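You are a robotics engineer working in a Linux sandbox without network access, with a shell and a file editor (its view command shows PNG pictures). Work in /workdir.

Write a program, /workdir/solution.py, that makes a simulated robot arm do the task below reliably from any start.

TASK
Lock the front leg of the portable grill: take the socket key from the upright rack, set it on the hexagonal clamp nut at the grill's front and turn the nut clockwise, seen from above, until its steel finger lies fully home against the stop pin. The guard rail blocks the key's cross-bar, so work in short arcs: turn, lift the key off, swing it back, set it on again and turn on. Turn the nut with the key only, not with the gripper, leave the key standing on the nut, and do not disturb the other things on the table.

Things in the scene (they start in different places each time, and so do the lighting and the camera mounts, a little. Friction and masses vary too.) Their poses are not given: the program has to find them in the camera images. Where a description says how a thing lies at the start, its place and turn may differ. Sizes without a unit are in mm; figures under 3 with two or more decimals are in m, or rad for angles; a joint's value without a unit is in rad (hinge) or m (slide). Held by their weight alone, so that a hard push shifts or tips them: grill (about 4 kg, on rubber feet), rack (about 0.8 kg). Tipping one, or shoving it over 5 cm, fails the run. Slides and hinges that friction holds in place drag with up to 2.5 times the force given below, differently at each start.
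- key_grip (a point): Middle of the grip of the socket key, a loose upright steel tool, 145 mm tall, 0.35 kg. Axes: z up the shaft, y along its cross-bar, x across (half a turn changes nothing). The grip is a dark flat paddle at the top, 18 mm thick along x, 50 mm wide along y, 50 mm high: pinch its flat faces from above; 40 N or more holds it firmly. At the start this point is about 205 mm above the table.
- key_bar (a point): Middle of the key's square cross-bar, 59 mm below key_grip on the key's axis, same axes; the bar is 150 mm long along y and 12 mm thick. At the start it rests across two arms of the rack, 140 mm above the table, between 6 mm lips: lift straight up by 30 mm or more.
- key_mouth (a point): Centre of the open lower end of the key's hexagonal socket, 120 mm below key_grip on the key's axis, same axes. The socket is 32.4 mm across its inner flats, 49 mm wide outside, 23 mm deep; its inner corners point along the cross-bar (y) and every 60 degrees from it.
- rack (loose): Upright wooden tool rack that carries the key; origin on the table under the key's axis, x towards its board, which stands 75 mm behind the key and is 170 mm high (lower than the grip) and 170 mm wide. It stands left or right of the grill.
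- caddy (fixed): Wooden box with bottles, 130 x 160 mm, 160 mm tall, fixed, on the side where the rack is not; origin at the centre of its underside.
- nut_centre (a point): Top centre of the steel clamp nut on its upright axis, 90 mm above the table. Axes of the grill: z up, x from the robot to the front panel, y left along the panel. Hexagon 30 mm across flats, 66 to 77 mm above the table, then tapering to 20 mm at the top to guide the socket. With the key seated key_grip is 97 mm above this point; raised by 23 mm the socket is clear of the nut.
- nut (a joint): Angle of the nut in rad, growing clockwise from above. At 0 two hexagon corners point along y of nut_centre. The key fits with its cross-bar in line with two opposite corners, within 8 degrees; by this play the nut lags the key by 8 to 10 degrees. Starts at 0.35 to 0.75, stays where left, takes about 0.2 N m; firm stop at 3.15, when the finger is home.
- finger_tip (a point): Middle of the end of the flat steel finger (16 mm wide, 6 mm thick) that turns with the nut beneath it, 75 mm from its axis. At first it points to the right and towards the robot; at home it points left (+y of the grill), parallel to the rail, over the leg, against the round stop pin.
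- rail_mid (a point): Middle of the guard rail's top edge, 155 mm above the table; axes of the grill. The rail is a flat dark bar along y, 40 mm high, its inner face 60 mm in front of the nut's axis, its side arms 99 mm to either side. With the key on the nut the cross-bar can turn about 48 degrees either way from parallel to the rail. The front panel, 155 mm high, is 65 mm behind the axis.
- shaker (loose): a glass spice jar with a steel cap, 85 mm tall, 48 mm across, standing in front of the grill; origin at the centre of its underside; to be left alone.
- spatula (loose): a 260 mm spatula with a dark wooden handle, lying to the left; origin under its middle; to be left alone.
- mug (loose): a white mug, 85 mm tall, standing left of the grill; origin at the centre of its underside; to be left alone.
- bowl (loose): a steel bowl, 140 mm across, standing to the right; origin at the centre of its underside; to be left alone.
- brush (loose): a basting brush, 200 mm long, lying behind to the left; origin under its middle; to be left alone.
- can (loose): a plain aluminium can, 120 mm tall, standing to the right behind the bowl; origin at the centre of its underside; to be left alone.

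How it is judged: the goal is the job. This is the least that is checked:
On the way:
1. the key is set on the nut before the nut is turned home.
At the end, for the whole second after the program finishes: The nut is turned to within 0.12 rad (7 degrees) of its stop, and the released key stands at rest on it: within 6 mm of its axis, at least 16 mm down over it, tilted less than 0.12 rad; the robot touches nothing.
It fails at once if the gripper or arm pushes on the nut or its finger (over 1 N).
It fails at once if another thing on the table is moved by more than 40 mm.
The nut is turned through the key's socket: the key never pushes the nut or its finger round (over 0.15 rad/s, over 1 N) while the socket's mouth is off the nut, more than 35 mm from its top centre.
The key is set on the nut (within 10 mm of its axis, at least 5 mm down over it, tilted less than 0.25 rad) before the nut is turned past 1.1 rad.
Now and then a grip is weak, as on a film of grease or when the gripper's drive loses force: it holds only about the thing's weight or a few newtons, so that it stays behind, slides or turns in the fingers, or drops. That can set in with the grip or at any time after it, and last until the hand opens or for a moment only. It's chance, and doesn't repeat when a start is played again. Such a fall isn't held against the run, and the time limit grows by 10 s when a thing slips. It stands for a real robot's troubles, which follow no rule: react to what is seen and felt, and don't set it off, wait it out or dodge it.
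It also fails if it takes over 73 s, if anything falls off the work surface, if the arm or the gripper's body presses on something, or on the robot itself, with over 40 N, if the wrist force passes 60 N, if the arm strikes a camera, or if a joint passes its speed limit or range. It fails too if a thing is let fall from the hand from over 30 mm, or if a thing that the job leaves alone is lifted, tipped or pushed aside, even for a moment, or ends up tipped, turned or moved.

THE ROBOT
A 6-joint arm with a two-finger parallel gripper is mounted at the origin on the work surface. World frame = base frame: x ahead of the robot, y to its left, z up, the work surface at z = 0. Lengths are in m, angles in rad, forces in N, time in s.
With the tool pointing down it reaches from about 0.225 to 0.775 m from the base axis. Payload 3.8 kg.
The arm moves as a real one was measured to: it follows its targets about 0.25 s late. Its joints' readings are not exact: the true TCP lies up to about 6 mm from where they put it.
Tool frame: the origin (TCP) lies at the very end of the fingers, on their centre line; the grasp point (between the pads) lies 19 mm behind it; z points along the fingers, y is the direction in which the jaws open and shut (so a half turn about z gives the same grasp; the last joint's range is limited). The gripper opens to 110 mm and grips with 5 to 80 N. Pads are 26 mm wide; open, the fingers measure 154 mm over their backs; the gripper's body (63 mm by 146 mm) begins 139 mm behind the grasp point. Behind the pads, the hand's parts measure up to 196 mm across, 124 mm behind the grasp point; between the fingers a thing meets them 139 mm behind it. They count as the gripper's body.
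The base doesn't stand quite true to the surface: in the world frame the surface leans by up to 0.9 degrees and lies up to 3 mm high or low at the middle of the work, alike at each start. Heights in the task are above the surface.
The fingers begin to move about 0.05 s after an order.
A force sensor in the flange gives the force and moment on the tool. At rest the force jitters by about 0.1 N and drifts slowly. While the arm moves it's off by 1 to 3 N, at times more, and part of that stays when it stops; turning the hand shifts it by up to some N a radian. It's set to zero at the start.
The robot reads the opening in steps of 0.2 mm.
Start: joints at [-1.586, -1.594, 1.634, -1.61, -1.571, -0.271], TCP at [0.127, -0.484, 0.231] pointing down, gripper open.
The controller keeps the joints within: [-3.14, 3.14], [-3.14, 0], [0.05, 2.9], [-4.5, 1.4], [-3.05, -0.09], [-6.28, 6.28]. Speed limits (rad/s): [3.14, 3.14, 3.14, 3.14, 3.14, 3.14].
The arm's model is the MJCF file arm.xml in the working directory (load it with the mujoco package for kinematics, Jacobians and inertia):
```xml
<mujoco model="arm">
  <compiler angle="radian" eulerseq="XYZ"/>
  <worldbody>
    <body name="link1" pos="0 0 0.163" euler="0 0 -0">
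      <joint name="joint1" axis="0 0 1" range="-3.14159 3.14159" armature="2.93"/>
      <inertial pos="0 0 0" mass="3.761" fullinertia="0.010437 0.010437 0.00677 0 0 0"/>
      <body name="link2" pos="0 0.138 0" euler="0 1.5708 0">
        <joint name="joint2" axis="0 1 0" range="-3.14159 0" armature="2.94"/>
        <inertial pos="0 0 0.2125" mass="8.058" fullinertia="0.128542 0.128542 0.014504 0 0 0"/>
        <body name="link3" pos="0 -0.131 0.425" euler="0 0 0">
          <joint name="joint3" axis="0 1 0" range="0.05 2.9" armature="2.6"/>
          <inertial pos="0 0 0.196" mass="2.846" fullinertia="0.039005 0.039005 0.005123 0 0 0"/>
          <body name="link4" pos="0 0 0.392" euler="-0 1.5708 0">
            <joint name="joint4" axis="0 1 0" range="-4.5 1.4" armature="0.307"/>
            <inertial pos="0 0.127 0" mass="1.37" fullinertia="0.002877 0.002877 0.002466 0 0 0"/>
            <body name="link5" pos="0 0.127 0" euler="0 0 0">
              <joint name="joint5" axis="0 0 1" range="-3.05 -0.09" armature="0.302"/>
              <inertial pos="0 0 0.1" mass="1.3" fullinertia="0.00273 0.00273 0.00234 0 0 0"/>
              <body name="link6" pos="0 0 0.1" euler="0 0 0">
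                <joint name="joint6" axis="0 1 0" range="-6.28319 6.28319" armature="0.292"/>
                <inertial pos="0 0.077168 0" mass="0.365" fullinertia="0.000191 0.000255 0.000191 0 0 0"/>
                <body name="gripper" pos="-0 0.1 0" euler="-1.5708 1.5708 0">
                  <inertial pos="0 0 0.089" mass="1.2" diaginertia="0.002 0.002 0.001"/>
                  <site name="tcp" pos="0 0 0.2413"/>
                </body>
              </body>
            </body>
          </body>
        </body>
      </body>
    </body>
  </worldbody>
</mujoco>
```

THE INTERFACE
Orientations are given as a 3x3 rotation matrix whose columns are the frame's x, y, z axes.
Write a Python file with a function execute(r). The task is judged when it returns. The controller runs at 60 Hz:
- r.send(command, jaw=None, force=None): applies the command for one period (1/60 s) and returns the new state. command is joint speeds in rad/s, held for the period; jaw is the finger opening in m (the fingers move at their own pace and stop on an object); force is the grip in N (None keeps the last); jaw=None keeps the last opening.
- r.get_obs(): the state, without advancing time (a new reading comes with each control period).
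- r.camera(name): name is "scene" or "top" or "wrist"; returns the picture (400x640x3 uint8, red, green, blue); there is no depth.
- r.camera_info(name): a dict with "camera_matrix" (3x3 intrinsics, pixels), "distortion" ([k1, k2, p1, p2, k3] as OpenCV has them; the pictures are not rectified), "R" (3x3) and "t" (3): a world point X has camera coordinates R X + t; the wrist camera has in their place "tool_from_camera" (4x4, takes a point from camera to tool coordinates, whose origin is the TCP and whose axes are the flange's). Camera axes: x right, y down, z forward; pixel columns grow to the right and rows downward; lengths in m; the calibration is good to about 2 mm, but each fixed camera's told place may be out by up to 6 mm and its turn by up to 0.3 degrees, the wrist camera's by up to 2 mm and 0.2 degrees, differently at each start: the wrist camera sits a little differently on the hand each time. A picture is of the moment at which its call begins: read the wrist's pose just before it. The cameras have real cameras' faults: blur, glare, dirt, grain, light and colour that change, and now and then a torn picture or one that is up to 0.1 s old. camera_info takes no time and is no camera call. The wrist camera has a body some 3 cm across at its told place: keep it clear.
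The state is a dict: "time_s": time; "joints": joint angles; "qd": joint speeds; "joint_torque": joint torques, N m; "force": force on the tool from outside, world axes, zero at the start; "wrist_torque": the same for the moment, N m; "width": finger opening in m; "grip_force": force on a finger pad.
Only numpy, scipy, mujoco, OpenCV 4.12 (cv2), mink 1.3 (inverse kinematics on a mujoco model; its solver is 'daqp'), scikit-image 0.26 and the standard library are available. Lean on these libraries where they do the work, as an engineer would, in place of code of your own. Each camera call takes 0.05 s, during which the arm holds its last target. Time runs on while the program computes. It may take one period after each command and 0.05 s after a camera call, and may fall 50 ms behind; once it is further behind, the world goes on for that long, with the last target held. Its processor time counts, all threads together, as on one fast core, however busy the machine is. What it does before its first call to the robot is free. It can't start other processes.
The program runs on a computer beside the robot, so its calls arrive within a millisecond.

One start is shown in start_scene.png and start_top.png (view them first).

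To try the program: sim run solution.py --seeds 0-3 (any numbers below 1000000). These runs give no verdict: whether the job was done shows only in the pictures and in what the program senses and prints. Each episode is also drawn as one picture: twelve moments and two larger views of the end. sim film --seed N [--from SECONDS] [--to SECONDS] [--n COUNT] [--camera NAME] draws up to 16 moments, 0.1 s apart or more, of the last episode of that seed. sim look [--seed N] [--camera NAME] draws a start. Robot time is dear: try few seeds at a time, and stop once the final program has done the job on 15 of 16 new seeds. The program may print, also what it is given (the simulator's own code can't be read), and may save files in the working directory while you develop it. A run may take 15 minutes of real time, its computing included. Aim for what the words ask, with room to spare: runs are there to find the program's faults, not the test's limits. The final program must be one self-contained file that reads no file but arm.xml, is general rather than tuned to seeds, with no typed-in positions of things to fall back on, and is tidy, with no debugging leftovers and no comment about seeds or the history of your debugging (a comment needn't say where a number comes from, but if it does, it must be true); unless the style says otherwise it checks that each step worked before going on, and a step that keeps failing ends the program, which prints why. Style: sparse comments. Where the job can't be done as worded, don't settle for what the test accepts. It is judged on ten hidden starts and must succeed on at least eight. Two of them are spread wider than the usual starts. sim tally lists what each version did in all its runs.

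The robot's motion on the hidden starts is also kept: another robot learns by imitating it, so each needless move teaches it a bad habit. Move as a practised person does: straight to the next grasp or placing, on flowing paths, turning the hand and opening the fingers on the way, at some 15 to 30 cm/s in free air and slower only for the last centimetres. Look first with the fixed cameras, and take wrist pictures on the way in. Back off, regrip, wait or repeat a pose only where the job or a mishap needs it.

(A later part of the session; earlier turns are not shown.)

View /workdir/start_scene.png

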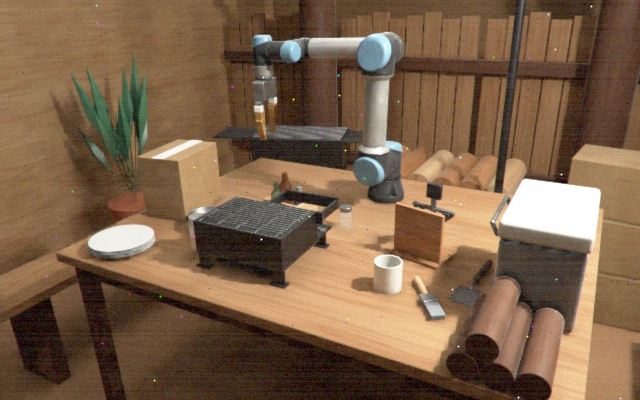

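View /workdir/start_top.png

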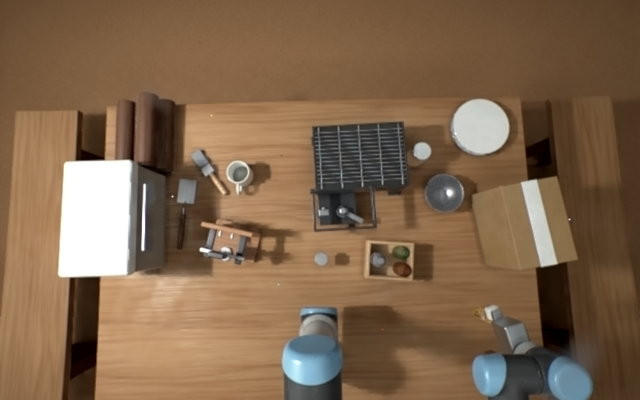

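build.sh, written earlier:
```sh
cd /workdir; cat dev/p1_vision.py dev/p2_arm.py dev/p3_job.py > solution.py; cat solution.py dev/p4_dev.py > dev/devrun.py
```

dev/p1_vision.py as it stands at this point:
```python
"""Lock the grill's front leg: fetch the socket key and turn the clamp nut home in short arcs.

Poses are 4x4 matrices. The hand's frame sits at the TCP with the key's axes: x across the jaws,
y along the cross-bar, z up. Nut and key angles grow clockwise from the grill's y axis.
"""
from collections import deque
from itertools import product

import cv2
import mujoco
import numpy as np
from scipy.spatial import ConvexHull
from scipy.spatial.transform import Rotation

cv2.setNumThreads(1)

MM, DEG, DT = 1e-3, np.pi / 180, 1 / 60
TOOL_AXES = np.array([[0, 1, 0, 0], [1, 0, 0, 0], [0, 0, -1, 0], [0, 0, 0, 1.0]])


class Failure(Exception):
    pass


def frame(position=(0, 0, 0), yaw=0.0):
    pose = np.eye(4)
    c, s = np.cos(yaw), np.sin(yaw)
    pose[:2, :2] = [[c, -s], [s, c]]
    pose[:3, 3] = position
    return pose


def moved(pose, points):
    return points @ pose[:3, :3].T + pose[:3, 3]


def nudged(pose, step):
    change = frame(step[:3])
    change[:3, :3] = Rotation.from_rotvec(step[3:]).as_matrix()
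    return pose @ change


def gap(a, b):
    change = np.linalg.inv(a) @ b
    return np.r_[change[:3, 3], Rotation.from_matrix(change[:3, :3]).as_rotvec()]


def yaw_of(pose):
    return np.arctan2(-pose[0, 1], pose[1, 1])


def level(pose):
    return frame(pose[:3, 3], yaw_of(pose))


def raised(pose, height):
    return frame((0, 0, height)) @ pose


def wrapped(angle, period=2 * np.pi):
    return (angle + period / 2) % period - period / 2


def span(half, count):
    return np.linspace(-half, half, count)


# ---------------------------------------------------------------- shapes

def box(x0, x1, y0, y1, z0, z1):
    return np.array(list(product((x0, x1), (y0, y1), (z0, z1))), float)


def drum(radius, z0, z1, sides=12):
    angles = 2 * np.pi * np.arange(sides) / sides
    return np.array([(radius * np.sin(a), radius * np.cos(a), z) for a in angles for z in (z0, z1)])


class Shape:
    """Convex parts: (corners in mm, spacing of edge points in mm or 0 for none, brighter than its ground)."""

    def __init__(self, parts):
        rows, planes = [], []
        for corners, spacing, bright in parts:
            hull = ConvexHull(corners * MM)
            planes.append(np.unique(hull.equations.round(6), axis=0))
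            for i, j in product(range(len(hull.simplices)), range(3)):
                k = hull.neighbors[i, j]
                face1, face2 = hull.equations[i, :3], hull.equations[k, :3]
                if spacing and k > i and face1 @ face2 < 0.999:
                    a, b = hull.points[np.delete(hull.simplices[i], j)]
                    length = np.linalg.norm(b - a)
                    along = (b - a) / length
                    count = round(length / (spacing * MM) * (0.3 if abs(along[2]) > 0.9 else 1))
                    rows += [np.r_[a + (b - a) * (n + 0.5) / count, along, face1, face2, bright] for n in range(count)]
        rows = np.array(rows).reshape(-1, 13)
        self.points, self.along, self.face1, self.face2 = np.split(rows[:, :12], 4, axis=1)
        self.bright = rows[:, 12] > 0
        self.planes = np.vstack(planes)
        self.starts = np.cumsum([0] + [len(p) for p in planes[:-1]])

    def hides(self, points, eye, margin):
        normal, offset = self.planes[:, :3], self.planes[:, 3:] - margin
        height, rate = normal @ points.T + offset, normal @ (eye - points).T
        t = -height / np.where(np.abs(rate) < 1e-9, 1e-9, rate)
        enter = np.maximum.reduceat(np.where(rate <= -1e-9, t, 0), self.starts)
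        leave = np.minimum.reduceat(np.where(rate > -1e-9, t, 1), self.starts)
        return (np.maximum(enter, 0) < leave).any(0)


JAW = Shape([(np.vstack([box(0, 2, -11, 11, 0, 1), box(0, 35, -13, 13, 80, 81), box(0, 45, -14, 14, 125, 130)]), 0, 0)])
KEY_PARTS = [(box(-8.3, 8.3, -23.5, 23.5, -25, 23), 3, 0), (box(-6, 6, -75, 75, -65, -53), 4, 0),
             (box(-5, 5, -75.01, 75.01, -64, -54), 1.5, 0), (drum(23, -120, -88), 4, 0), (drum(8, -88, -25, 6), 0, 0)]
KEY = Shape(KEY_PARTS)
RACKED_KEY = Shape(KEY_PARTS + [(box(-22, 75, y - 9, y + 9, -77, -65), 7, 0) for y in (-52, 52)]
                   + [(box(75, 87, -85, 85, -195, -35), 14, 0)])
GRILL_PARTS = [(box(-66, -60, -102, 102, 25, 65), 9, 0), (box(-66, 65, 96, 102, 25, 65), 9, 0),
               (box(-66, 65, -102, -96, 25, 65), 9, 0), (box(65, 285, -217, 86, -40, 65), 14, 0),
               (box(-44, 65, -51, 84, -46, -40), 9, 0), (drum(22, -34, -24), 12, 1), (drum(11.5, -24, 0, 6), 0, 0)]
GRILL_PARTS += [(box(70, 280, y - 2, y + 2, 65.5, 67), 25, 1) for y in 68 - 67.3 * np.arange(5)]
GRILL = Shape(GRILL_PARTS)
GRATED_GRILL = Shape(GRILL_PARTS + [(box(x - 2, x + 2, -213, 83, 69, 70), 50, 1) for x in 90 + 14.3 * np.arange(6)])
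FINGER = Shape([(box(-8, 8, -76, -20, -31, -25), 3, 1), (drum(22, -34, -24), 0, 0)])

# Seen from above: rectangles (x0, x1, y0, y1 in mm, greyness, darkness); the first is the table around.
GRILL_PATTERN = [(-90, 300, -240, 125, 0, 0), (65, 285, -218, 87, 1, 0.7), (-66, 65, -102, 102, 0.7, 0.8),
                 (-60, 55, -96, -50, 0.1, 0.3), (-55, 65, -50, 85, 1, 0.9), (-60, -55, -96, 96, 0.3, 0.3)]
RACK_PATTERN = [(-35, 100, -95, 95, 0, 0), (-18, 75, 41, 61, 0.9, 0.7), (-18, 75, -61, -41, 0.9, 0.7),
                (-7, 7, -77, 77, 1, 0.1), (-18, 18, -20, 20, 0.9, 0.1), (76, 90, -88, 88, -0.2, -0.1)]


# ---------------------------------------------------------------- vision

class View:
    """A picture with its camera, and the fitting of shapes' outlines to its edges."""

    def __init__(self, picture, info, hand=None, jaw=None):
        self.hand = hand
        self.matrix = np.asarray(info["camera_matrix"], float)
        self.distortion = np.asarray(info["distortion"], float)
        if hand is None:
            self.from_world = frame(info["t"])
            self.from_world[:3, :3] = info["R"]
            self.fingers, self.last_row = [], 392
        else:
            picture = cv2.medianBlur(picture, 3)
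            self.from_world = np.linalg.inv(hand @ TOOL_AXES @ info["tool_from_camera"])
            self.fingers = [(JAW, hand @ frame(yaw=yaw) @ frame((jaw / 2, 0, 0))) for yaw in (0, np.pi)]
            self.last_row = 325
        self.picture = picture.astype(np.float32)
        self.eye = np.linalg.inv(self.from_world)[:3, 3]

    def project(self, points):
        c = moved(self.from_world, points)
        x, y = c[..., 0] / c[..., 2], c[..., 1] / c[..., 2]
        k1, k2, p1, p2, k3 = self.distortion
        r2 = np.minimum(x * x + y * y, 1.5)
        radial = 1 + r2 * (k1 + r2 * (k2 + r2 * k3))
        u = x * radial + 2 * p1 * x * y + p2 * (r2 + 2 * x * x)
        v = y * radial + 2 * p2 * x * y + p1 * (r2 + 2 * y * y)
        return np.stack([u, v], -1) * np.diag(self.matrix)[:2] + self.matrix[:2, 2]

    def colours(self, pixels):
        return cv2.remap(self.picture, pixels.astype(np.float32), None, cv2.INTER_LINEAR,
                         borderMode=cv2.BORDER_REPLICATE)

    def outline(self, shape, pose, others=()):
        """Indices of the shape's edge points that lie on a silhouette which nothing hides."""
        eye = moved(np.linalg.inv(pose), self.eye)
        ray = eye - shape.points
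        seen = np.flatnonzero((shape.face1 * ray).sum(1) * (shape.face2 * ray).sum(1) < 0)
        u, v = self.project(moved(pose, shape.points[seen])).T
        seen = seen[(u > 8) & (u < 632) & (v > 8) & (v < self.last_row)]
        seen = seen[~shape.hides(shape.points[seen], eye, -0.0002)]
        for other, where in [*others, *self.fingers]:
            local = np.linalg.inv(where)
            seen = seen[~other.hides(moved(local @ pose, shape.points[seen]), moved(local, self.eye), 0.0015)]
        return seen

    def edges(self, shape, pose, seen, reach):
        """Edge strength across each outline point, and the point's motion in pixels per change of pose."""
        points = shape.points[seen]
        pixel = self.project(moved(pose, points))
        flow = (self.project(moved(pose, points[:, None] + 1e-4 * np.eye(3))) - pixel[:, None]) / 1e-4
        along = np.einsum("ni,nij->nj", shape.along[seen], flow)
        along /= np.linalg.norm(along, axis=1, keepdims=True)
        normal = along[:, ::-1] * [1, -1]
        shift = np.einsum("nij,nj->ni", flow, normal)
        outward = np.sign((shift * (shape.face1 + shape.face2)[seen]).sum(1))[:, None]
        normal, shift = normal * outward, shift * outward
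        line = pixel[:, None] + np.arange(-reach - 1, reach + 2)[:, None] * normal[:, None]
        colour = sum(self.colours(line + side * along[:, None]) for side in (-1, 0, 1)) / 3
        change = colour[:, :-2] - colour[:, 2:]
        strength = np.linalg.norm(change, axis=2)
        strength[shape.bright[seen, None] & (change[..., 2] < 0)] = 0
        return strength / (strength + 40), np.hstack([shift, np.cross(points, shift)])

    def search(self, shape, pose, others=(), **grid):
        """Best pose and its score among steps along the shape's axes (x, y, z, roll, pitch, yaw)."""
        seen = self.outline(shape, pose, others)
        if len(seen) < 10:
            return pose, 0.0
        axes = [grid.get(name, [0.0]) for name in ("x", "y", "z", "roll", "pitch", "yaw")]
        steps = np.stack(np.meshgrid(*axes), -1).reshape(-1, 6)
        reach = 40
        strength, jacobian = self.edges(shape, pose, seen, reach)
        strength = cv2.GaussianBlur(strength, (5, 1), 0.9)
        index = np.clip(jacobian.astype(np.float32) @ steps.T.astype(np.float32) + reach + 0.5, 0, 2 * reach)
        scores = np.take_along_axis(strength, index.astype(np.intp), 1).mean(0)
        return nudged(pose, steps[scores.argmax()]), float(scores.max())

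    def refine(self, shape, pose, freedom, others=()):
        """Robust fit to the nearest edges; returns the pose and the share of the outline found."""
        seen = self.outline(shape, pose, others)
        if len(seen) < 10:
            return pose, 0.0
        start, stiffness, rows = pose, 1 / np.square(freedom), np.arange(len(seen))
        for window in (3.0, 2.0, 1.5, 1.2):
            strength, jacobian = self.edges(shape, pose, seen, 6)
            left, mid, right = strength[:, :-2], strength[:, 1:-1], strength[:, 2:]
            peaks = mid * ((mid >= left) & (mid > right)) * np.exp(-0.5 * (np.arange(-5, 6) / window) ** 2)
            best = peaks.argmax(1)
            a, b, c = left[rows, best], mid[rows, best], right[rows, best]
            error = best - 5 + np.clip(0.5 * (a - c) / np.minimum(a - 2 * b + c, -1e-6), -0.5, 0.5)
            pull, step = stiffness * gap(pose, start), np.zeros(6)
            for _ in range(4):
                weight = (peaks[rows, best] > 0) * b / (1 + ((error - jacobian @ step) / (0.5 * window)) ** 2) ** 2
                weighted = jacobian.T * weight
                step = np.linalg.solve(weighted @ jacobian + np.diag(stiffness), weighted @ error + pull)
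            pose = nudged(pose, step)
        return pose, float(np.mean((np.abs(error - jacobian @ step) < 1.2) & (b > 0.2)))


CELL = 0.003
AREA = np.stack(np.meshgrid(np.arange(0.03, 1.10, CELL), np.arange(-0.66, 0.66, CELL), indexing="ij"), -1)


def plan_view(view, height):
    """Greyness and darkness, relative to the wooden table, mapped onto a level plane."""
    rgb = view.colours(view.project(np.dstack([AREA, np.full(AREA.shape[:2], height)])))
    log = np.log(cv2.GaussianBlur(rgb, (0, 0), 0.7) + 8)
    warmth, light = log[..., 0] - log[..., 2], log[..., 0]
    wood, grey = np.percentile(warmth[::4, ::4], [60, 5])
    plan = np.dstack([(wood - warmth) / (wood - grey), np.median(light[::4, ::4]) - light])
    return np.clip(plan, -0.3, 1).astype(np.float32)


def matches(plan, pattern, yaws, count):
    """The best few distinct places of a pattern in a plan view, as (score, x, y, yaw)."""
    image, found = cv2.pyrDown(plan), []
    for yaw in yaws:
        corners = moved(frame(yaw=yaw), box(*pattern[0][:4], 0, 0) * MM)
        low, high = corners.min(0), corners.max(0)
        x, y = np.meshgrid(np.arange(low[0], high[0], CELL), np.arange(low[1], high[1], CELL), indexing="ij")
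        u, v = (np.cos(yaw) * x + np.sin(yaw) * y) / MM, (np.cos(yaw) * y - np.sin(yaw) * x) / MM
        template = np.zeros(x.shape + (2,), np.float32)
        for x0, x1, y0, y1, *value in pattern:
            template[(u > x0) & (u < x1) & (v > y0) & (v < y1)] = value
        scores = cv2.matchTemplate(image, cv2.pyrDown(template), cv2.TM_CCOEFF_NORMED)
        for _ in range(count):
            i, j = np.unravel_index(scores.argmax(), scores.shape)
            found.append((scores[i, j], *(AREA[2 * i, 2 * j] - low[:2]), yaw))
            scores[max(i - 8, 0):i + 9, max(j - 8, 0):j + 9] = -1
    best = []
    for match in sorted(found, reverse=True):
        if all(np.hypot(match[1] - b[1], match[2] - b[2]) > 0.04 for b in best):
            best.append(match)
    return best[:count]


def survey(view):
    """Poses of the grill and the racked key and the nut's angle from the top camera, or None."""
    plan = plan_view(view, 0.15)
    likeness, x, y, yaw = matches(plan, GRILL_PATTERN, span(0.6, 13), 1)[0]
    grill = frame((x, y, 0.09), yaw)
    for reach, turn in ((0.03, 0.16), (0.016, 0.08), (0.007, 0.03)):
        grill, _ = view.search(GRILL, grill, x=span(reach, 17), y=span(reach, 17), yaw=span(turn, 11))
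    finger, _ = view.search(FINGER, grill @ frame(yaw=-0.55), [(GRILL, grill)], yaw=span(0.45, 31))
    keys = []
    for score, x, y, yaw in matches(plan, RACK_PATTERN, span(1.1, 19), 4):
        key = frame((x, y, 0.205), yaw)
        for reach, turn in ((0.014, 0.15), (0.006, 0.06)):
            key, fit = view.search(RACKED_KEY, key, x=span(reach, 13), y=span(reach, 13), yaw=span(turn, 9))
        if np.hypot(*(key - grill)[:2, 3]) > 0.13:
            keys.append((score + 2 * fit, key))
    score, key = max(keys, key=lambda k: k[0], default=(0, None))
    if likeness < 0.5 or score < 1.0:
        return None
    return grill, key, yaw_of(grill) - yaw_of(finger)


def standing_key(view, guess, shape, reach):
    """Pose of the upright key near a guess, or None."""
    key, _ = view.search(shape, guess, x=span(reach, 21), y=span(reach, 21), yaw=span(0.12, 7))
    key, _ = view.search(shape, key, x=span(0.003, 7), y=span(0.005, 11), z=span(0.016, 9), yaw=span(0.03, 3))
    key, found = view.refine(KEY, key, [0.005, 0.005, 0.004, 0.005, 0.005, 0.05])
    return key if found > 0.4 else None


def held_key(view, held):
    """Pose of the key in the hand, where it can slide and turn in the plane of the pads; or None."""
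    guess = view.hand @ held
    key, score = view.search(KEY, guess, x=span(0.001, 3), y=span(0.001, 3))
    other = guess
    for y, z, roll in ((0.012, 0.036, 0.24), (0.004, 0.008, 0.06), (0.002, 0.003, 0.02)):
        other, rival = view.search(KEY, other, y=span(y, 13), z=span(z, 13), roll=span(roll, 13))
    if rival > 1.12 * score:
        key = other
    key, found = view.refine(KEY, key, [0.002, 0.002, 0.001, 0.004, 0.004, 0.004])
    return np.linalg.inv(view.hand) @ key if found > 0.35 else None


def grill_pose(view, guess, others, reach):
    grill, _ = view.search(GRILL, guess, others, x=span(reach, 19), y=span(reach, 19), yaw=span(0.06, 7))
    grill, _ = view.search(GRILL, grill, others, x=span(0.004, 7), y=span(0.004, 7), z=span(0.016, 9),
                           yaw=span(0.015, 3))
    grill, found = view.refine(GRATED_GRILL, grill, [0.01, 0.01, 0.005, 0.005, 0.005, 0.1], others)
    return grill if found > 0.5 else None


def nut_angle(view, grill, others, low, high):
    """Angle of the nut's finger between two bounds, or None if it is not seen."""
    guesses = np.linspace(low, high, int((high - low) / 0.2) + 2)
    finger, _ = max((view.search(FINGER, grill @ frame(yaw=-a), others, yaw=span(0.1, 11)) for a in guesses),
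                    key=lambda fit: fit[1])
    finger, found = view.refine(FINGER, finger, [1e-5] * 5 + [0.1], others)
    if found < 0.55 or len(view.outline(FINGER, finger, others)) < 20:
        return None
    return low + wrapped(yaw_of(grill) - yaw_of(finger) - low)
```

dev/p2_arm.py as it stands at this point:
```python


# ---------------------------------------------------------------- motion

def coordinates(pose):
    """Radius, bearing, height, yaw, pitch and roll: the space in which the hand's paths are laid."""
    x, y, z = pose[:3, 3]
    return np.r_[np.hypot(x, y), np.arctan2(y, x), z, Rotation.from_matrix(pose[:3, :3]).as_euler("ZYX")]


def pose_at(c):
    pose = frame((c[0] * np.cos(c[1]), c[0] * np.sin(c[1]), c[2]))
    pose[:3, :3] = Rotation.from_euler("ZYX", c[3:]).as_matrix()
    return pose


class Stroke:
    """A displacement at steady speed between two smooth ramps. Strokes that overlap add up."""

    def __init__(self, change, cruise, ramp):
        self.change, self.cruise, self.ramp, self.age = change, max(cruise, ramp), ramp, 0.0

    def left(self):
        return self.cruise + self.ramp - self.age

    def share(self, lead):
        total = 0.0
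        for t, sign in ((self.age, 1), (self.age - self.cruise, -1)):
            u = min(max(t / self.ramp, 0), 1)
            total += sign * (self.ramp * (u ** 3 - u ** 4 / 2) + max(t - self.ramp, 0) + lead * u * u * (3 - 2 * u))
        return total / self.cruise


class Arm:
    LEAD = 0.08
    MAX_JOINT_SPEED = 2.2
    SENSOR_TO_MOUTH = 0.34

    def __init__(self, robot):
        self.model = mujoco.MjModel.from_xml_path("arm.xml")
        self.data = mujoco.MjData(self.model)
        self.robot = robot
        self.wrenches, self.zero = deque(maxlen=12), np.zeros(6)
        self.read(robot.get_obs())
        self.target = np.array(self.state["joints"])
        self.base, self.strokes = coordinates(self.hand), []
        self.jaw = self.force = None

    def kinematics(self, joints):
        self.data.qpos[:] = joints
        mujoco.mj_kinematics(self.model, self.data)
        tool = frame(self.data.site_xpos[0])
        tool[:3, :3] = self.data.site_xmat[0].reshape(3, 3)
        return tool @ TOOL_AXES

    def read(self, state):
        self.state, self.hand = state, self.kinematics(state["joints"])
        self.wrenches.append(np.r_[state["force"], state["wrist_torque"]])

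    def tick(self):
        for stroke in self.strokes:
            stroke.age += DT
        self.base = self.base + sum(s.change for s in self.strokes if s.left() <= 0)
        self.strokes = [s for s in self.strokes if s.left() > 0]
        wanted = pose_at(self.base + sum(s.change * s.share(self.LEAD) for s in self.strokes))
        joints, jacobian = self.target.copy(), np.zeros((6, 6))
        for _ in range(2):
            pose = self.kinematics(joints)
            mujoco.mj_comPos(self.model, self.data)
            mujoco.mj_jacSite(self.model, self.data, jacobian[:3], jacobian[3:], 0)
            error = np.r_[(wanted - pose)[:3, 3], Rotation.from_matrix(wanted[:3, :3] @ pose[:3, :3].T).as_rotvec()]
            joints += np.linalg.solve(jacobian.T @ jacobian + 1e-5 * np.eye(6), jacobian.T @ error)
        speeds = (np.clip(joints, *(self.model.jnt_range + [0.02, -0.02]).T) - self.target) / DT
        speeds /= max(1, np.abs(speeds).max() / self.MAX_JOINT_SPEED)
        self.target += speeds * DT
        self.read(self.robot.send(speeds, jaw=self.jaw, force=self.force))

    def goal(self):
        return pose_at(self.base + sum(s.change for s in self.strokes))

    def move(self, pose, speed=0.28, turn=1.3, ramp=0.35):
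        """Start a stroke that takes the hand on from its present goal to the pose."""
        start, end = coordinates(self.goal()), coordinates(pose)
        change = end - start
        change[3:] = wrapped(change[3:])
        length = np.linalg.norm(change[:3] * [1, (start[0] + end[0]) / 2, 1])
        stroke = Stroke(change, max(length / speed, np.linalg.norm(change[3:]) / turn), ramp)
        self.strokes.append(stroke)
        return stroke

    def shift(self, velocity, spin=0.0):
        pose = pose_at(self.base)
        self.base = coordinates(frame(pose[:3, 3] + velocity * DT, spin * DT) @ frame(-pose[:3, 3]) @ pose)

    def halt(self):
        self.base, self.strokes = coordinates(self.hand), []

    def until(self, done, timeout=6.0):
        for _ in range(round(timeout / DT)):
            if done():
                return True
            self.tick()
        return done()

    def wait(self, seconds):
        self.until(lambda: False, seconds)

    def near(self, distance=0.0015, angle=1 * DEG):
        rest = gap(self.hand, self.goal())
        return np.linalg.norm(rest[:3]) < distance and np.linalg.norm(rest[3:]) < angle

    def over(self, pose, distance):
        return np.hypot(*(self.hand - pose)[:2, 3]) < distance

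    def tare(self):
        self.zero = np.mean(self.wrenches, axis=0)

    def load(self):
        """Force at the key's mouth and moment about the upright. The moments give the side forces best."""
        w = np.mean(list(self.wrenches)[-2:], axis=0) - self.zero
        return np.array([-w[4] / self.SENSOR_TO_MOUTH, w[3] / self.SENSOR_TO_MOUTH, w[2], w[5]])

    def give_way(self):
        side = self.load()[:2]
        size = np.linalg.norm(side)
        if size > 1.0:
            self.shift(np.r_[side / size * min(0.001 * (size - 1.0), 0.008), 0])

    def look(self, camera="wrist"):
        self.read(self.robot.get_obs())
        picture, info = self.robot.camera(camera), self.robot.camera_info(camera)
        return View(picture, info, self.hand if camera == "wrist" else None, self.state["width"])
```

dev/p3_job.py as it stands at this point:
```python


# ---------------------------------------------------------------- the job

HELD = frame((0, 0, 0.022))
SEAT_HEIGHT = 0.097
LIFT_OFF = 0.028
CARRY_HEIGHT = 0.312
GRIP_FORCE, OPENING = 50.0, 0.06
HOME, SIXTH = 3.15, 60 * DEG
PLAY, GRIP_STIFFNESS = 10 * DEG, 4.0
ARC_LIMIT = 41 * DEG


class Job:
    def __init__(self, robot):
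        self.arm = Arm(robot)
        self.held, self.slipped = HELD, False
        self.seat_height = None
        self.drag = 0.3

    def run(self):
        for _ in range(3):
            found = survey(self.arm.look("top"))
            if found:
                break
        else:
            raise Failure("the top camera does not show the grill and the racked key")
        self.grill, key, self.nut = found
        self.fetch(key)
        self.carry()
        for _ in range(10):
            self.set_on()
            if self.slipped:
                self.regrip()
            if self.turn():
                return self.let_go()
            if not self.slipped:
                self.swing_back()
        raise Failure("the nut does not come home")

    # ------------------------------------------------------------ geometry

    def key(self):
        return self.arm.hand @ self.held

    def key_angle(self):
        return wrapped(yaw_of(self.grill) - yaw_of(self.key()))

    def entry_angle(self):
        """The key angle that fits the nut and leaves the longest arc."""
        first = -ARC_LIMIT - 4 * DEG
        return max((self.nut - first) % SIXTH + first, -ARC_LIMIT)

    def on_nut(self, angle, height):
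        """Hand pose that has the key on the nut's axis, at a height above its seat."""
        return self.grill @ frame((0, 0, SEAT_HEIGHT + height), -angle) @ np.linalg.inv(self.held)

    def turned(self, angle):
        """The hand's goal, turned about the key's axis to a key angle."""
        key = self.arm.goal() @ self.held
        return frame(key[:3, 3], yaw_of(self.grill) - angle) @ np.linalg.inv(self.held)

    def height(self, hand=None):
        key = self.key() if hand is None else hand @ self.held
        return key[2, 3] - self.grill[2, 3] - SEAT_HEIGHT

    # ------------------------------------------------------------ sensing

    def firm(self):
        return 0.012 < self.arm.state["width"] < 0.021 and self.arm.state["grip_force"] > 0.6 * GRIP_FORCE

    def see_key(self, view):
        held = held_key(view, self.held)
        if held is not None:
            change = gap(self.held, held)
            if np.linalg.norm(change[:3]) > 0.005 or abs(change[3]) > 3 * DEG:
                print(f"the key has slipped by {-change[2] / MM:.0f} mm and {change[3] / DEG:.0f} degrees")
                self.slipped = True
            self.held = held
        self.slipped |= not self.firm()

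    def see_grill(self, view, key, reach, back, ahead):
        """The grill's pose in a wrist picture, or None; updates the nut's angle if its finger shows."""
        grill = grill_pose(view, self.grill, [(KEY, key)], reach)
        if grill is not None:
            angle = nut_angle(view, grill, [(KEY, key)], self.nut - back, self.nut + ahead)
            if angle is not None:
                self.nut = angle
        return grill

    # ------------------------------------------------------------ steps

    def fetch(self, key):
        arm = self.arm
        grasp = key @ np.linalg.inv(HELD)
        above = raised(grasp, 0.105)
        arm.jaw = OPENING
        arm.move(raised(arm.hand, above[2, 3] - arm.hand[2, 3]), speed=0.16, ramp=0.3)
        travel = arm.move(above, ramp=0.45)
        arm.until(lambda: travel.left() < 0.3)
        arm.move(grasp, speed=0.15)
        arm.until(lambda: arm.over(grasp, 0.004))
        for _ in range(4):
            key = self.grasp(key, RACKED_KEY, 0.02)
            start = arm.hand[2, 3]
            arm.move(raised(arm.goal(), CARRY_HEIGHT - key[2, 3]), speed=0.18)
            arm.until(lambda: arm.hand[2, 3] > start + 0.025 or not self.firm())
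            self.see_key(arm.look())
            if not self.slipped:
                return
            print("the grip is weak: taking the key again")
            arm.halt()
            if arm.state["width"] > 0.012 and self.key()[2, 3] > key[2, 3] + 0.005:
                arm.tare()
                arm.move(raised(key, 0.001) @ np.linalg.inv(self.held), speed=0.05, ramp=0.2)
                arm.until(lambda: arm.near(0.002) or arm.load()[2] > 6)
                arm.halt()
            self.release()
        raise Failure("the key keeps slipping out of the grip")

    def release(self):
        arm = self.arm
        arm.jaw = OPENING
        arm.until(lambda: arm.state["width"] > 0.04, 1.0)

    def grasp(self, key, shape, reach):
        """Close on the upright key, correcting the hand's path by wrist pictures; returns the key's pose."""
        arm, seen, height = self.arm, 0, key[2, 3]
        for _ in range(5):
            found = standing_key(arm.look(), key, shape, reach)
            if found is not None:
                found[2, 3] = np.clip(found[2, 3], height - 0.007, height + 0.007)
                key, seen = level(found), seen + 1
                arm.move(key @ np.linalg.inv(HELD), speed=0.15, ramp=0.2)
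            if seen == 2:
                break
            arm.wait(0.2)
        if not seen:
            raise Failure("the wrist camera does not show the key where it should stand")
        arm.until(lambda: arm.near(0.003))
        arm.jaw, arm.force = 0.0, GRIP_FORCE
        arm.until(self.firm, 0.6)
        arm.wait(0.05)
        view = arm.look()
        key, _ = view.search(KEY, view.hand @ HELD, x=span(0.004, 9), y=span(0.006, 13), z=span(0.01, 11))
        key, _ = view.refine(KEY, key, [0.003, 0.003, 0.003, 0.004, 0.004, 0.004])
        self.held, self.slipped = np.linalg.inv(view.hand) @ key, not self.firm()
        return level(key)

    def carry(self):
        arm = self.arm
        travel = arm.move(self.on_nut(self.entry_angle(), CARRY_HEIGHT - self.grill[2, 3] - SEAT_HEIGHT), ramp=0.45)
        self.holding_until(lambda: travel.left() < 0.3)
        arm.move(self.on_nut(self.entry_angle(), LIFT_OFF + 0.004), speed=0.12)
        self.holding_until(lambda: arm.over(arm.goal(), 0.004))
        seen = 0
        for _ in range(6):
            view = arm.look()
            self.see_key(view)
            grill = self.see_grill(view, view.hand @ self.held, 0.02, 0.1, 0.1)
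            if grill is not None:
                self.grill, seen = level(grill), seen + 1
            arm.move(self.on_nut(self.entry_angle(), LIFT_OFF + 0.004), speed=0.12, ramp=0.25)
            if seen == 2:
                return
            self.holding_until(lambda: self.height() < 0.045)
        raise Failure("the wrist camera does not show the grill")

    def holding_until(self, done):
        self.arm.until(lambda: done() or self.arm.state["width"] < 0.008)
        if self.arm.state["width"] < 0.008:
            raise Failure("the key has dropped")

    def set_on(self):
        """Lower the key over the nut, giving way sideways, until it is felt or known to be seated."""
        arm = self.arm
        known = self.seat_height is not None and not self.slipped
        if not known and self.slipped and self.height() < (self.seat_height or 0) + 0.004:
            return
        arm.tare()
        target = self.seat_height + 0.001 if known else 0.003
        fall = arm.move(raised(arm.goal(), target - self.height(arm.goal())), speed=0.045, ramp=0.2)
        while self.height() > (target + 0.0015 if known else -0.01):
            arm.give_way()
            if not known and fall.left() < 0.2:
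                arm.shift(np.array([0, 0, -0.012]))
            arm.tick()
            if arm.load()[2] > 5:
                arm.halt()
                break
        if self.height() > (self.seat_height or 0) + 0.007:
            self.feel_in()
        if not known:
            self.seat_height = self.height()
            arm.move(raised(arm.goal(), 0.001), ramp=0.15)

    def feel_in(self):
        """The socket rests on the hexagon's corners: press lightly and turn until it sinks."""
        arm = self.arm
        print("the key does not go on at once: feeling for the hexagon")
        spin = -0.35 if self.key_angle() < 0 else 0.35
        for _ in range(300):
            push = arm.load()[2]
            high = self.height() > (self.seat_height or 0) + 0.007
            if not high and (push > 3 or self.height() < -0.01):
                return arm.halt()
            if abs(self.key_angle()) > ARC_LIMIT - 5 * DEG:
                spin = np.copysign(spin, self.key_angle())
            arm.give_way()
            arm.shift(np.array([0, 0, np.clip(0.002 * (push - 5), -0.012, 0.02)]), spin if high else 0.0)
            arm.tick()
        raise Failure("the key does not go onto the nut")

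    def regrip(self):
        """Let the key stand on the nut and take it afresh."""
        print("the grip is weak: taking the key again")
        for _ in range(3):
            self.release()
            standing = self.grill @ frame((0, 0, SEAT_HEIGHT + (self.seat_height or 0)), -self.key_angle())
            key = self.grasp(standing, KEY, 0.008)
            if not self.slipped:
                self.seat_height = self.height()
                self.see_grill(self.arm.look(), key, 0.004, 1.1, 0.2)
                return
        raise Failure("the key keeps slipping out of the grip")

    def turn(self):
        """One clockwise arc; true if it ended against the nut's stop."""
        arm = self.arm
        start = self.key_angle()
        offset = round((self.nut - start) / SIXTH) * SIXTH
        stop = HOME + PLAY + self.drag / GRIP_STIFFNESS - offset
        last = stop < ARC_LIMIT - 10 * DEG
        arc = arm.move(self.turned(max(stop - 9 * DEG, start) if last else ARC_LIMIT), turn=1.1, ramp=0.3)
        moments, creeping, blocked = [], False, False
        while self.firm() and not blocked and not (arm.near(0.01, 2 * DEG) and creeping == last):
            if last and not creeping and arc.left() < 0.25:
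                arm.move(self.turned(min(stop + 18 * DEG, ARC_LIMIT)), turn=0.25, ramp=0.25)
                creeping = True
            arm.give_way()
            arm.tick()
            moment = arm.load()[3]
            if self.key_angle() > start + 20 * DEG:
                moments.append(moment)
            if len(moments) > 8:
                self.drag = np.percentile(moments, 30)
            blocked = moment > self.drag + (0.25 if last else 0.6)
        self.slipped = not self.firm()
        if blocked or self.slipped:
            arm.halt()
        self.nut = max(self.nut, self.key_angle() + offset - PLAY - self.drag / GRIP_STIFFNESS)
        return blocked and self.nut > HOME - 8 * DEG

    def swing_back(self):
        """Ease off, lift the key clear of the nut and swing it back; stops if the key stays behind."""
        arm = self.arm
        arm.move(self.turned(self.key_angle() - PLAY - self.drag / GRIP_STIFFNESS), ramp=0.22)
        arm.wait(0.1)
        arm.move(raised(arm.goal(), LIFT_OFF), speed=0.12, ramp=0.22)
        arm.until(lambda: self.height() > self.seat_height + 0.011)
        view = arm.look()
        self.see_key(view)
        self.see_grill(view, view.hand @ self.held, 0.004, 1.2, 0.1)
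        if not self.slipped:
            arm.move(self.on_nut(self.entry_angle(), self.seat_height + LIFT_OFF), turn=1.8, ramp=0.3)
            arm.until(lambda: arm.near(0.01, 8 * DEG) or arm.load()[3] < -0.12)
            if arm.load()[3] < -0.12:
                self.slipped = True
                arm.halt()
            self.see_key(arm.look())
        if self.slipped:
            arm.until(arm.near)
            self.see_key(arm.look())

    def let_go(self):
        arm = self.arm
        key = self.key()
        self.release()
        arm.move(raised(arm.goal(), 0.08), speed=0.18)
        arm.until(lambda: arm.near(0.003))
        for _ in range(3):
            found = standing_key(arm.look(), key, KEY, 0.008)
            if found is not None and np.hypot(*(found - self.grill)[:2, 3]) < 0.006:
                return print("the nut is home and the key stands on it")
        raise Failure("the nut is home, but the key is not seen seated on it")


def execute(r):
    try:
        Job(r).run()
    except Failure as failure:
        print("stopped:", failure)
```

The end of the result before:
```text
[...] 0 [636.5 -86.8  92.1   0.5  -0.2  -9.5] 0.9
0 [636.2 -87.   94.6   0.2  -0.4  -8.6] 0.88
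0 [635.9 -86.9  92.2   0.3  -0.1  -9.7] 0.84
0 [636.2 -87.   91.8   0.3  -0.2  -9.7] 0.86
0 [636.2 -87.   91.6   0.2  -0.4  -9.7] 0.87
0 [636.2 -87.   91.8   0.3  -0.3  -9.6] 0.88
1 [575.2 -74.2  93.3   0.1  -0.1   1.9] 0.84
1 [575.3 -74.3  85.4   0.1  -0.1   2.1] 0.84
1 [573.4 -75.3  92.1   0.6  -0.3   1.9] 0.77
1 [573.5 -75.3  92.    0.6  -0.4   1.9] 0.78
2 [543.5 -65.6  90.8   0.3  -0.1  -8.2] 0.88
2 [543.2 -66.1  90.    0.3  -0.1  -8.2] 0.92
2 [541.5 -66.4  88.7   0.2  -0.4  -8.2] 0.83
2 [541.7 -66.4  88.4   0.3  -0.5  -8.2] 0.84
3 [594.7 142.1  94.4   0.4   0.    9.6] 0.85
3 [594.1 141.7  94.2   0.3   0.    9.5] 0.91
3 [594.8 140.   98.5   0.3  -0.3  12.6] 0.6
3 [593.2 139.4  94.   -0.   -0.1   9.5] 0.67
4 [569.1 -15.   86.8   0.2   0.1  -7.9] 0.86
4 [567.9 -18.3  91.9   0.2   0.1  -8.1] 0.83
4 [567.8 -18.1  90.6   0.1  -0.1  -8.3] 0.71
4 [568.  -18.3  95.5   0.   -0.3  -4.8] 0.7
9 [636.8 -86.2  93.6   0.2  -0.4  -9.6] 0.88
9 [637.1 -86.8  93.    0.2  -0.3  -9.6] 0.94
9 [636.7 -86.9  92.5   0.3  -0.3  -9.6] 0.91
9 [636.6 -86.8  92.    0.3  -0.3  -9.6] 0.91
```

```bash
cd /workdir; python - <<'E'
def sub(path, pairs):
    s=open(path).read()
    for a,b in pairs:
        assert s.count(a)==1,(a,s.count(a)); s=s.replace(a,b)
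    open(path,'w').write(s)
s=open('dev/p1_vision.py').read()
a=s.index('KEY_PARTS = '); b=s.index('# Seen from above')
s=s[:a]+'''KEY_PARTS = [(box(-8.4, 8.4, -24.3, 24.3, -22, 22.5), (1.2, 3, 10), 0), (box(-5.7, 5.7, -75, 75, -65, -53), (1, 4, 20), 0),
             (drum(22.5, -120, -88), (4, 4, 15), 0), (drum(8, -88, -25, 6), 0, 0)]
KEY = Shape(KEY_PARTS)
RACKED_KEY = Shape(KEY_PARTS + [(box(-22, 75, y - 9, y + 9, -77, -65), 7, 0) for y in (-52, 52)]
                   + [(box(75, 87, -85, 85, -195, -35), (14, 14, 40), 0)])
HUB = drum(21.5, -33, -24)
GRILL_PARTS = [(box(-66.3, -60, -102, 102, 25, 65), 9, 0), (box(-66, 65, 96, 102, 25, 65), 9, 0),
               (box(-66, 65, -102, -96, 25, 65), 9, 0), (box(65, 285, -217, 88, -38, 65), 14, 0),
               (box(-43, 65, -50, 84, -41, -34), 9, 0), (HUB, 12, 1), (drum(11.5, -24, 0, 6), 0, 0)]
GRILL_PARTS += [(box(70, 280, y - 1.9, y + 1.9, 66.5, 67.5), 25, 1) for y in 67.1 - 66.65 * np.arange(5)]
GRILL = Shape(GRILL_PARTS)
GRATED_GRILL = Shape(GRILL_PARTS + [(box(x - 1.8, x + 1.8, -213, 83, 72.3, 73.3), 50, 1)
                                    for x in 88.4 + 13.94 * np.arange(8)])
FINGER = Shape([(box(-8, 8, -79, -20, -32, -26), 3, 1), (HUB, 0, 0)])

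'''+s[b:]
open('dev/p1_vision.py','w').write(s)
sub('dev/p1_vision.py',[
("count = round(length / (spacing * MM) * (0.3 if abs(along[2]) > 0.9 else 1))","count = round(length / MM / np.linalg.norm(along * spacing))"),
('"""Convex parts: (corners in mm, spacing of edge points in mm or 0 for none, brighter than its ground)."""',
 '"""Convex parts in mm: (corners, spacing of edge points along the axes or 0, whether it outshines its ground)."""'),
("def standing_key(view, guess, shape, reach):","def standing_key(view, guess, shape, reach, turn):"),
("""    key, _ = view.search(shape, guess, x=span(reach, 21), y=span(reach, 21), yaw=span(0.12, 7))
""","""    key, _ = max((view.search(shape, guess @ frame(yaw=yaw), x=span(reach, 19), y=span(reach, 19), yaw=span(0.12, 7))
                  for yaw in np.unique([-turn, 0, turn])), key=lambda fit: fit[1])
"""),
("""    guesses = np.linspace(low, high, int((high - low) / 0.2) + 2)
""","""    others = [*others, (GRILL, grill)]
    guesses = np.linspace(low + 0.1, high - 0.1, int((high - low) / 0.2) + 1)
"""),
("(HUB, 12, 1), (drum(11.5, -24, 0, 6), 0, 0)]","(HUB, 12, 1)]"),
("key = frame((x, y, 0.205), yaw)","key = frame((x, y, 0.2), yaw)"),
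])
sub('dev/p2_arm.py',[
("def share(self, lead):","def share(self):"),(" + lead * u * u * (3 - 2 * u))",")"),("    LEAD = 0.08\n",""),
("""        wanted = pose_at(self.base + sum(s.change * s.share(self.LEAD) for s in self.strokes))
""","""        wanted = pose_at(self.commanded())
"""),
("""    def goal(self):""","""    def commanded(self):
        return self.base + sum(s.change * s.share() for s in self.strokes)

    def goal(self):"""),
("""    def halt(self):
""","""    def freeze(self):
        self.base, self.strokes = self.commanded(), []

    def halt(self):
        \"\"\"Stop where the hand is now, taking back what the target has run ahead.\"\"\"
"""),
])
E
cat > dev/p3_job.py <<'E'


# ---------------------------------------------------------------- the job

HELD = frame((0, 0, 0.021))
SEAT_HEIGHT = 0.092  # of the seated key's grip over the nut, as the fitted outlines place the two
LIFT_OFF = 0.028
CARRY_HEIGHT = 0.308
GRIP_FORCE, OPENING = 50.0, 0.06
HOME, SIXTH = 3.15, 60 * DEG
PLAY, GRIP_STIFFNESS = 10 * DEG, 4.0
ARC_LIMIT = 41 * DEG


class Job:
    def __init__(self, robot):
        self.arm = Arm(robot)
        self.held, self.slipped = HELD, False
        self.seat, self.seat_felt = 0.0, False
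        self.drag = 0.5

    def run(self):
        for _ in range(3):
            found = survey(self.arm.look("top"))
            if found:
                break
        else:
            raise Failure("the top camera does not show the grill and the racked key")
        self.grill, key, self.nut = found
        self.fetch(key)
        self.carry()
        for _ in range(10):
            self.set_on()
            if self.slipped:
                self.regrip()
            if self.turn():
                return self.let_go()
            if not self.slipped:
                self.swing_back()
        raise Failure("the nut does not come home")

    # ------------------------------------------------------------ geometry

    def key(self):
        return self.arm.hand @ self.held

    def key_angle(self):
        return wrapped(yaw_of(self.grill) - yaw_of(self.key()))

    def lag(self):
        """How far the turning nut trails the hand: the socket's play and the twist of the grip."""
        return PLAY + self.drag / GRIP_STIFFNESS

    def entry_angle(self):
        """The key angle that fits the nut and leaves the longest arc."""
        first = -ARC_LIMIT - 4 * DEG
        return max((self.nut - first) % SIXTH + first, -ARC_LIMIT)

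    def key_on_nut(self, angle, height=0.0):
        return self.grill @ frame((0, 0, SEAT_HEIGHT + self.seat + height), -angle)

    def hand_for(self, key):
        return key @ np.linalg.inv(self.held)

    def turned(self, angle):
        """The hand's goal, turned about the key's axis to a key angle."""
        key = self.arm.goal() @ self.held
        return self.hand_for(frame(key[:3, 3], yaw_of(self.grill) - angle))

    def height(self, hand=None):
        """Of the key over its seat on the nut."""
        key = self.key() if hand is None else hand @ self.held
        return key[2, 3] - self.key_on_nut(0)[2, 3]

    # ------------------------------------------------------------ sensing

    def firm(self):
        return 0.012 < self.arm.state["width"] < 0.021 and self.arm.state["grip_force"] > 0.7 * GRIP_FORCE

    def empty(self):
        return self.arm.state["width"] < 0.008

    def see_key(self, view):
        held = held_key(view, self.held)
        if held is not None:
            change = gap(self.held, held)
            if np.linalg.norm(change[:3]) > 0.004 or abs(change[3]) > 2.5 * DEG:
                print(f"the key has slid {-change[2] / MM:.0f} mm and turned {change[3] / DEG:.0f} degrees in the hand")
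                self.slipped = True
            self.held = held
        self.slipped |= not self.firm()

    def see_grill(self, view, reach, back):
        """The grill's pose in a wrist picture, or None; updates the nut's angle if its finger shows."""
        key = [(KEY, view.hand @ self.held)]
        grill = grill_pose(view, self.grill, key, reach)
        if grill is not None:
            angle = nut_angle(view, grill, key, self.nut - back, self.nut + 0.12)
            if angle is not None:
                self.nut = angle
        return grill

    # ------------------------------------------------------------ steps

    def fetch(self, key):
        arm = self.arm
        grasp = self.hand_for(key)
        above = raised(grasp, 0.108)
        arm.jaw = OPENING
        arm.move(raised(arm.hand, above[2, 3] - arm.hand[2, 3]), speed=0.18, ramp=0.3)
        travel = arm.move(above, ramp=0.45)
        arm.until(lambda: travel.left() < 0.3)
        arm.move(grasp, speed=0.15)
        arm.until(lambda: arm.over(grasp, 0.006))
        for _ in range(4):
            key = self.grasp(key, RACKED_KEY, 0.02, 0.0)
            start = arm.hand[2, 3]
            if not self.slipped:
                arm.move(raised(arm.goal(), CARRY_HEIGHT - key[2, 3]), speed=0.17)
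                arm.until(lambda: arm.hand[2, 3] > start + 0.02 or not self.firm())
                self.see_key(arm.look())
            if not self.slipped:
                return
            print("the grip is weak: leaving the key in the rack and taking it again")
            arm.halt()
            arm.wait(0.25)
            self.see_key(arm.look())
            if not self.empty() and self.key()[2, 3] > key[2, 3] + 0.005:
                arm.tare()
                arm.move(self.hand_for(key), speed=0.04, ramp=0.2)
                arm.until(lambda: arm.near(0.002) or arm.load()[2] > 5)
                arm.halt()
            self.release()
        raise Failure("the key keeps slipping out of the grip")

    def release(self):
        arm = self.arm
        arm.jaw = OPENING
        arm.until(lambda: arm.state["width"] > 0.05, 1.0)

    def grasp(self, key, shape, reach, turn):
        """Close on the upright key, correcting the hand's path by wrist pictures; returns the key's pose."""
        arm, heights, expected = self.arm, [], key[2, 3]
        for _ in range(5):
            found = standing_key(arm.look(), key, shape, reach, turn)
            if found is not None:
                # An old picture taken on the way down makes the key seem too low, never too high.
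                heights.append(np.clip(found[2, 3], expected - 0.005, expected + 0.008))
                key = frame((*found[:2, 3], max(heights)), yaw_of(found))
                arm.move(key @ np.linalg.inv(HELD), speed=0.15, ramp=0.2)
            if len(heights) == 2:
                break
            arm.wait(0.2)
        if not heights:
            raise Failure("the wrist camera does not show the key where it should stand")
        arm.until(lambda: arm.near(0.004))
        arm.jaw, arm.force = 0.0, GRIP_FORCE
        arm.until(self.firm, 0.6)
        arm.wait(0.05)
        view = arm.look()
        key, _ = view.search(KEY, view.hand @ HELD, x=span(0.004, 9), y=span(0.005, 11), z=span(0.008, 17))
        key, _ = view.refine(KEY, key, [0.003, 0.003, 0.003, 0.004, 0.004, 0.004])
        self.held, self.slipped = np.linalg.inv(view.hand) @ key, not self.firm()
        return level(key)

    def carry(self):
        arm = self.arm
        travel = arm.move(self.hand_for(self.key_on_nut(self.entry_angle(), self.height(arm.goal()))), ramp=0.45)
        self.holding_until(lambda: travel.left() < 0.3)
        self.hover()
        self.holding_until(lambda: arm.over(arm.goal(), 0.005))
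        heights = []
        for _ in range(6):
            view = arm.look()
            self.see_key(view)
            grill = self.see_grill(view, 0.02, 0.12)
            if grill is not None:
                heights.append(grill[2, 3])
                self.grill = frame((*grill[:2, 3], max(heights)), yaw_of(grill))
            self.hover()
            if len(heights) == 2:
                return
            self.holding_until(lambda: self.height() < 0.055)
        raise Failure("the wrist camera does not show the grill")

    def hover(self):
        self.arm.move(self.hand_for(self.key_on_nut(self.entry_angle(), LIFT_OFF + 0.002)), speed=0.15, ramp=0.3)

    def holding_until(self, done):
        self.arm.until(lambda: done() or self.empty())
        if self.empty():
            raise Failure("the key has dropped")

    def set_on(self):
        """Lower the key over the nut, giving way sideways, until it is felt or known to be seated."""
        arm = self.arm
        if self.height() < 0.005:
            return
        arm.until(lambda: self.height(pose_at(arm.commanded())) < LIFT_OFF + 0.006)
        arm.tare()
        known = self.seat_felt and not self.slipped
        fall = arm.move(raised(arm.goal(), (0.001 if known else 0.004) - self.height(arm.goal())), speed=0.035, ramp=0.2)
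        touched = False
        while not touched and self.height() > (0.003 if known else -0.008):
            arm.give_way()
            if not known and fall.left() < 0.1:
                arm.shift(np.array([0, 0, -0.012]))
            arm.tick()
            touched = arm.load()[2] > 5
        if touched:
            arm.halt()
        if self.height() > 0.007:
            self.feel_in()
        if not known and not self.slipped:
            self.seat, self.seat_felt = self.seat + self.height(), True
        if touched:
            arm.move(raised(arm.goal(), 0.001), ramp=0.15)

    def feel_in(self):
        """The socket rests on the hexagon's corners: press lightly and turn until it sinks."""
        arm = self.arm
        print("the key does not go on at once: feeling for the hexagon")
        spin = -0.35 if self.key_angle() < 0 else 0.35
        for _ in range(300):
            push, high = arm.load()[2], self.height() > 0.007
            if not high and (push > 3 or self.height() < -0.008):
                return arm.halt()
            if abs(self.key_angle()) > ARC_LIMIT - 5 * DEG:
                spin = np.copysign(spin, self.key_angle())
            arm.give_way()
            arm.shift(np.array([0, 0, np.clip(0.002 * (push - 5), -0.012, 0.02)]), spin if high else 0.0)
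            arm.tick()
        raise Failure("the key does not go onto the nut")

    def regrip(self):
        """Let the key stand on the nut and take it afresh."""
        print("the grip is weak: leaving the key on the nut and taking it again")
        for _ in range(3):
            self.release()
            self.grasp(self.key_on_nut(self.key_angle()), KEY, 0.008, 0.24)
            if not self.slipped:
                self.seat, self.seat_felt = self.seat + self.height(), True
                self.see_grill(self.arm.look(), 0.004, 1.1)
                return
        raise Failure("the key keeps slipping out of the grip")

    def turn(self):
        """One clockwise arc; true if it ended against the nut's stop."""
        arm = self.arm
        start = self.key_angle()
        offset = round((self.nut - start) / SIXTH) * SIXTH
        stop = HOME + self.lag() - offset
        last = stop < ARC_LIMIT - 10 * DEG
        arc = arm.move(self.turned(max(stop - 9 * DEG, start) if last else ARC_LIMIT), turn=1.1, ramp=0.3)
        moments, creeping, blocked = [], False, False
        while self.firm() and not blocked and not (arm.near(0.01, 2 * DEG) and creeping == last):
            if last and not creeping and arc.left() < 0.25:
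                arm.move(self.turned(min(stop + 18 * DEG, ARC_LIMIT)), turn=0.25, ramp=0.25)
                creeping = True
            arm.give_way()
            arm.tick()
            moment = arm.load()[3]
            if self.key_angle() > start + 22 * DEG:
                moments.append(moment)
            if len(moments) > 8:
                self.drag = np.percentile(moments, 30)
            blocked = moment > self.drag + (0.2 if last else 0.6)
        self.slipped = not self.firm()
        if blocked or self.slipped:
            arm.freeze()
        self.nut = max(self.nut, self.key_angle() + offset - self.lag())
        return blocked and self.nut > HOME - 8 * DEG

    def swing_back(self):
        """Ease off, lift the key clear of the nut and swing it back; stops if the key stays behind."""
        arm = self.arm
        arm.move(self.turned(self.key_angle() - self.lag()), ramp=0.25)
        arm.wait(0.12)
        arm.move(raised(arm.goal(), LIFT_OFF), speed=0.12, ramp=0.22)
        arm.until(lambda: self.height() > 0.009)
        view = arm.look()
        self.see_key(view)
        self.see_grill(view, 0.004, 0.15)
        if not self.slipped:
            arm.move(self.hand_for(self.key_on_nut(self.entry_angle(), LIFT_OFF)), turn=1.8, ramp=0.3)
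            arm.until(lambda: arm.near(0.01, 12 * DEG) or arm.load()[3] < -0.12)
            if arm.load()[3] < -0.12:
                self.slipped = True
                arm.halt()
            self.see_key(arm.look())
        if self.slipped:
            arm.until(arm.near)
            self.see_key(arm.look())

    def let_go(self):
        arm = self.arm
        arm.move(self.turned(self.key_angle() - (self.drag + 0.3) / GRIP_STIFFNESS - 3 * DEG), ramp=0.2)
        arm.until(lambda: arm.near(0.01, 3 * DEG) and arm.load()[3] < 0.08, 1.0)
        key = self.key()
        self.release()
        arm.move(raised(arm.goal(), 0.08), speed=0.18)
        arm.until(lambda: arm.near(0.003))
        for _ in range(3):
            found = standing_key(arm.look(), key, KEY, 0.008, 0.24)
            if found is not None and np.hypot(*(found - self.grill)[:2, 3]) < 0.006:
                return print("the nut is home and the key stands on it")
        raise Failure("the nut is home, but the key is not seen seated on it")


def execute(r):
    try:
        Job(r).run()
    except Failure as failure:
        print("stopped:", failure)
E
sh dev/build.sh; sim run dev/devrun.py --seeds 5,6,9,11,12,17 | grep -v drawn
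```

```text
seed 5: ran (25.22 s, 0.2 s of it while the program computed)
  peaks (forces smoothed over 0.04 s; joint_speed as a share of its limit): {'wrist_N': 9.16, 'joint_speed': 0.54}
  printed:
    the nut is home and the key stands on it
    rec 6 end 22.1 fetch@0.0 grasp@4.1 carry@5.8 set_on@8.1 turn@9.9 swing_back@11.5 set_on@12.9 turn@14.1 swing_back@15.8 set_on@17.2 turn@18.4 let_go@20.3
seed 6: ran (26.39 s, 0.21 s of it while the program computed)
  peaks (forces smoothed over 0.04 s; joint_speed as a share of its limit): {'wrist_N': 9.08, 'joint_speed': 0.54}
  printed:
    the nut is home and the key stands on it
    rec 8 end 23.3 fetch@0.0 grasp@4.7 carry@6.4 set_on@9.7 turn@11.1 swing_back@12.8 set_on@14.2 turn@15.4 swing_back@17.1 set_on@18.5 turn@19.6 let_go@21.5
seed 9: ran (26.02 s, 0.19 s of it while the program computed)
  peaks (forces smoothed over 0.04 s; joint_speed as a share of its limit): {'wrist_N': 9.26, 'joint_speed': 0.54}
  printed:
    the nut is home and the key stands on it
    rec 7 end 22.9 fetch@0.0 grasp@4.6 carry@6.3 set_on@8.9 turn@10.7 swing_back@12.3 set_on@13.7 turn@14.9 swing_back@16.6 set_on@18.0 turn@19.1 let_go@21.1
seed 11: ran (24.99 s, 0.21 s of it while the program computed)
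  peaks (forces smoothed over 0.04 s; joint_speed as a share of its limit): {'wrist_N': 10.86, 'joint_speed': 0.54}
  printed:
    the nut is home and the key stands on it
    rec 5 end 21.8 fetch@0.0 grasp@4.2 carry@5.9 set_on@8.1 turn@9.7 swing_back@11.3 set_on@12.8 turn@13.9 swing_back@15.6 set_on@17.0 turn@18.2 let_go@20.0
seed 12: ran (22.99 s, 0.21 s of it while the program computed)
  peaks (forces smoothed over 0.04 s; joint_speed as a share of its limit): {'wrist_N': 9.17, 'joint_speed': 0.54}
  printed:
    the nut is home and the key stands on it
    rec 9 end 19.9 fetch@0.0 grasp@1.7 carry@3.4 set_on@6.0 turn@8.0 swing_back@9.4 set_on@10.9 turn@12.0 swing_back@13.7 set_on@15.1 turn@16.3 let_go@18.1
seed 17: ran (25.79 s, 0.19 s of it while the program computed)
  peaks (forces smoothed over 0.04 s; joint_speed as a share of its limit): {'wrist_N': 8.88, 'joint_speed': 0.54}
  printed:
    the nut is home and the key stands on it
    rec 10 end 22.7 fetch@0.0 grasp@4.9 carry@6.5 set_on@9.3 turn@10.8 swing_back@12.4 set_on@13.8 turn@14.9 swing_back@16.6 set_on@18.0 turn@19.1 let_go@20.9
6 run
```

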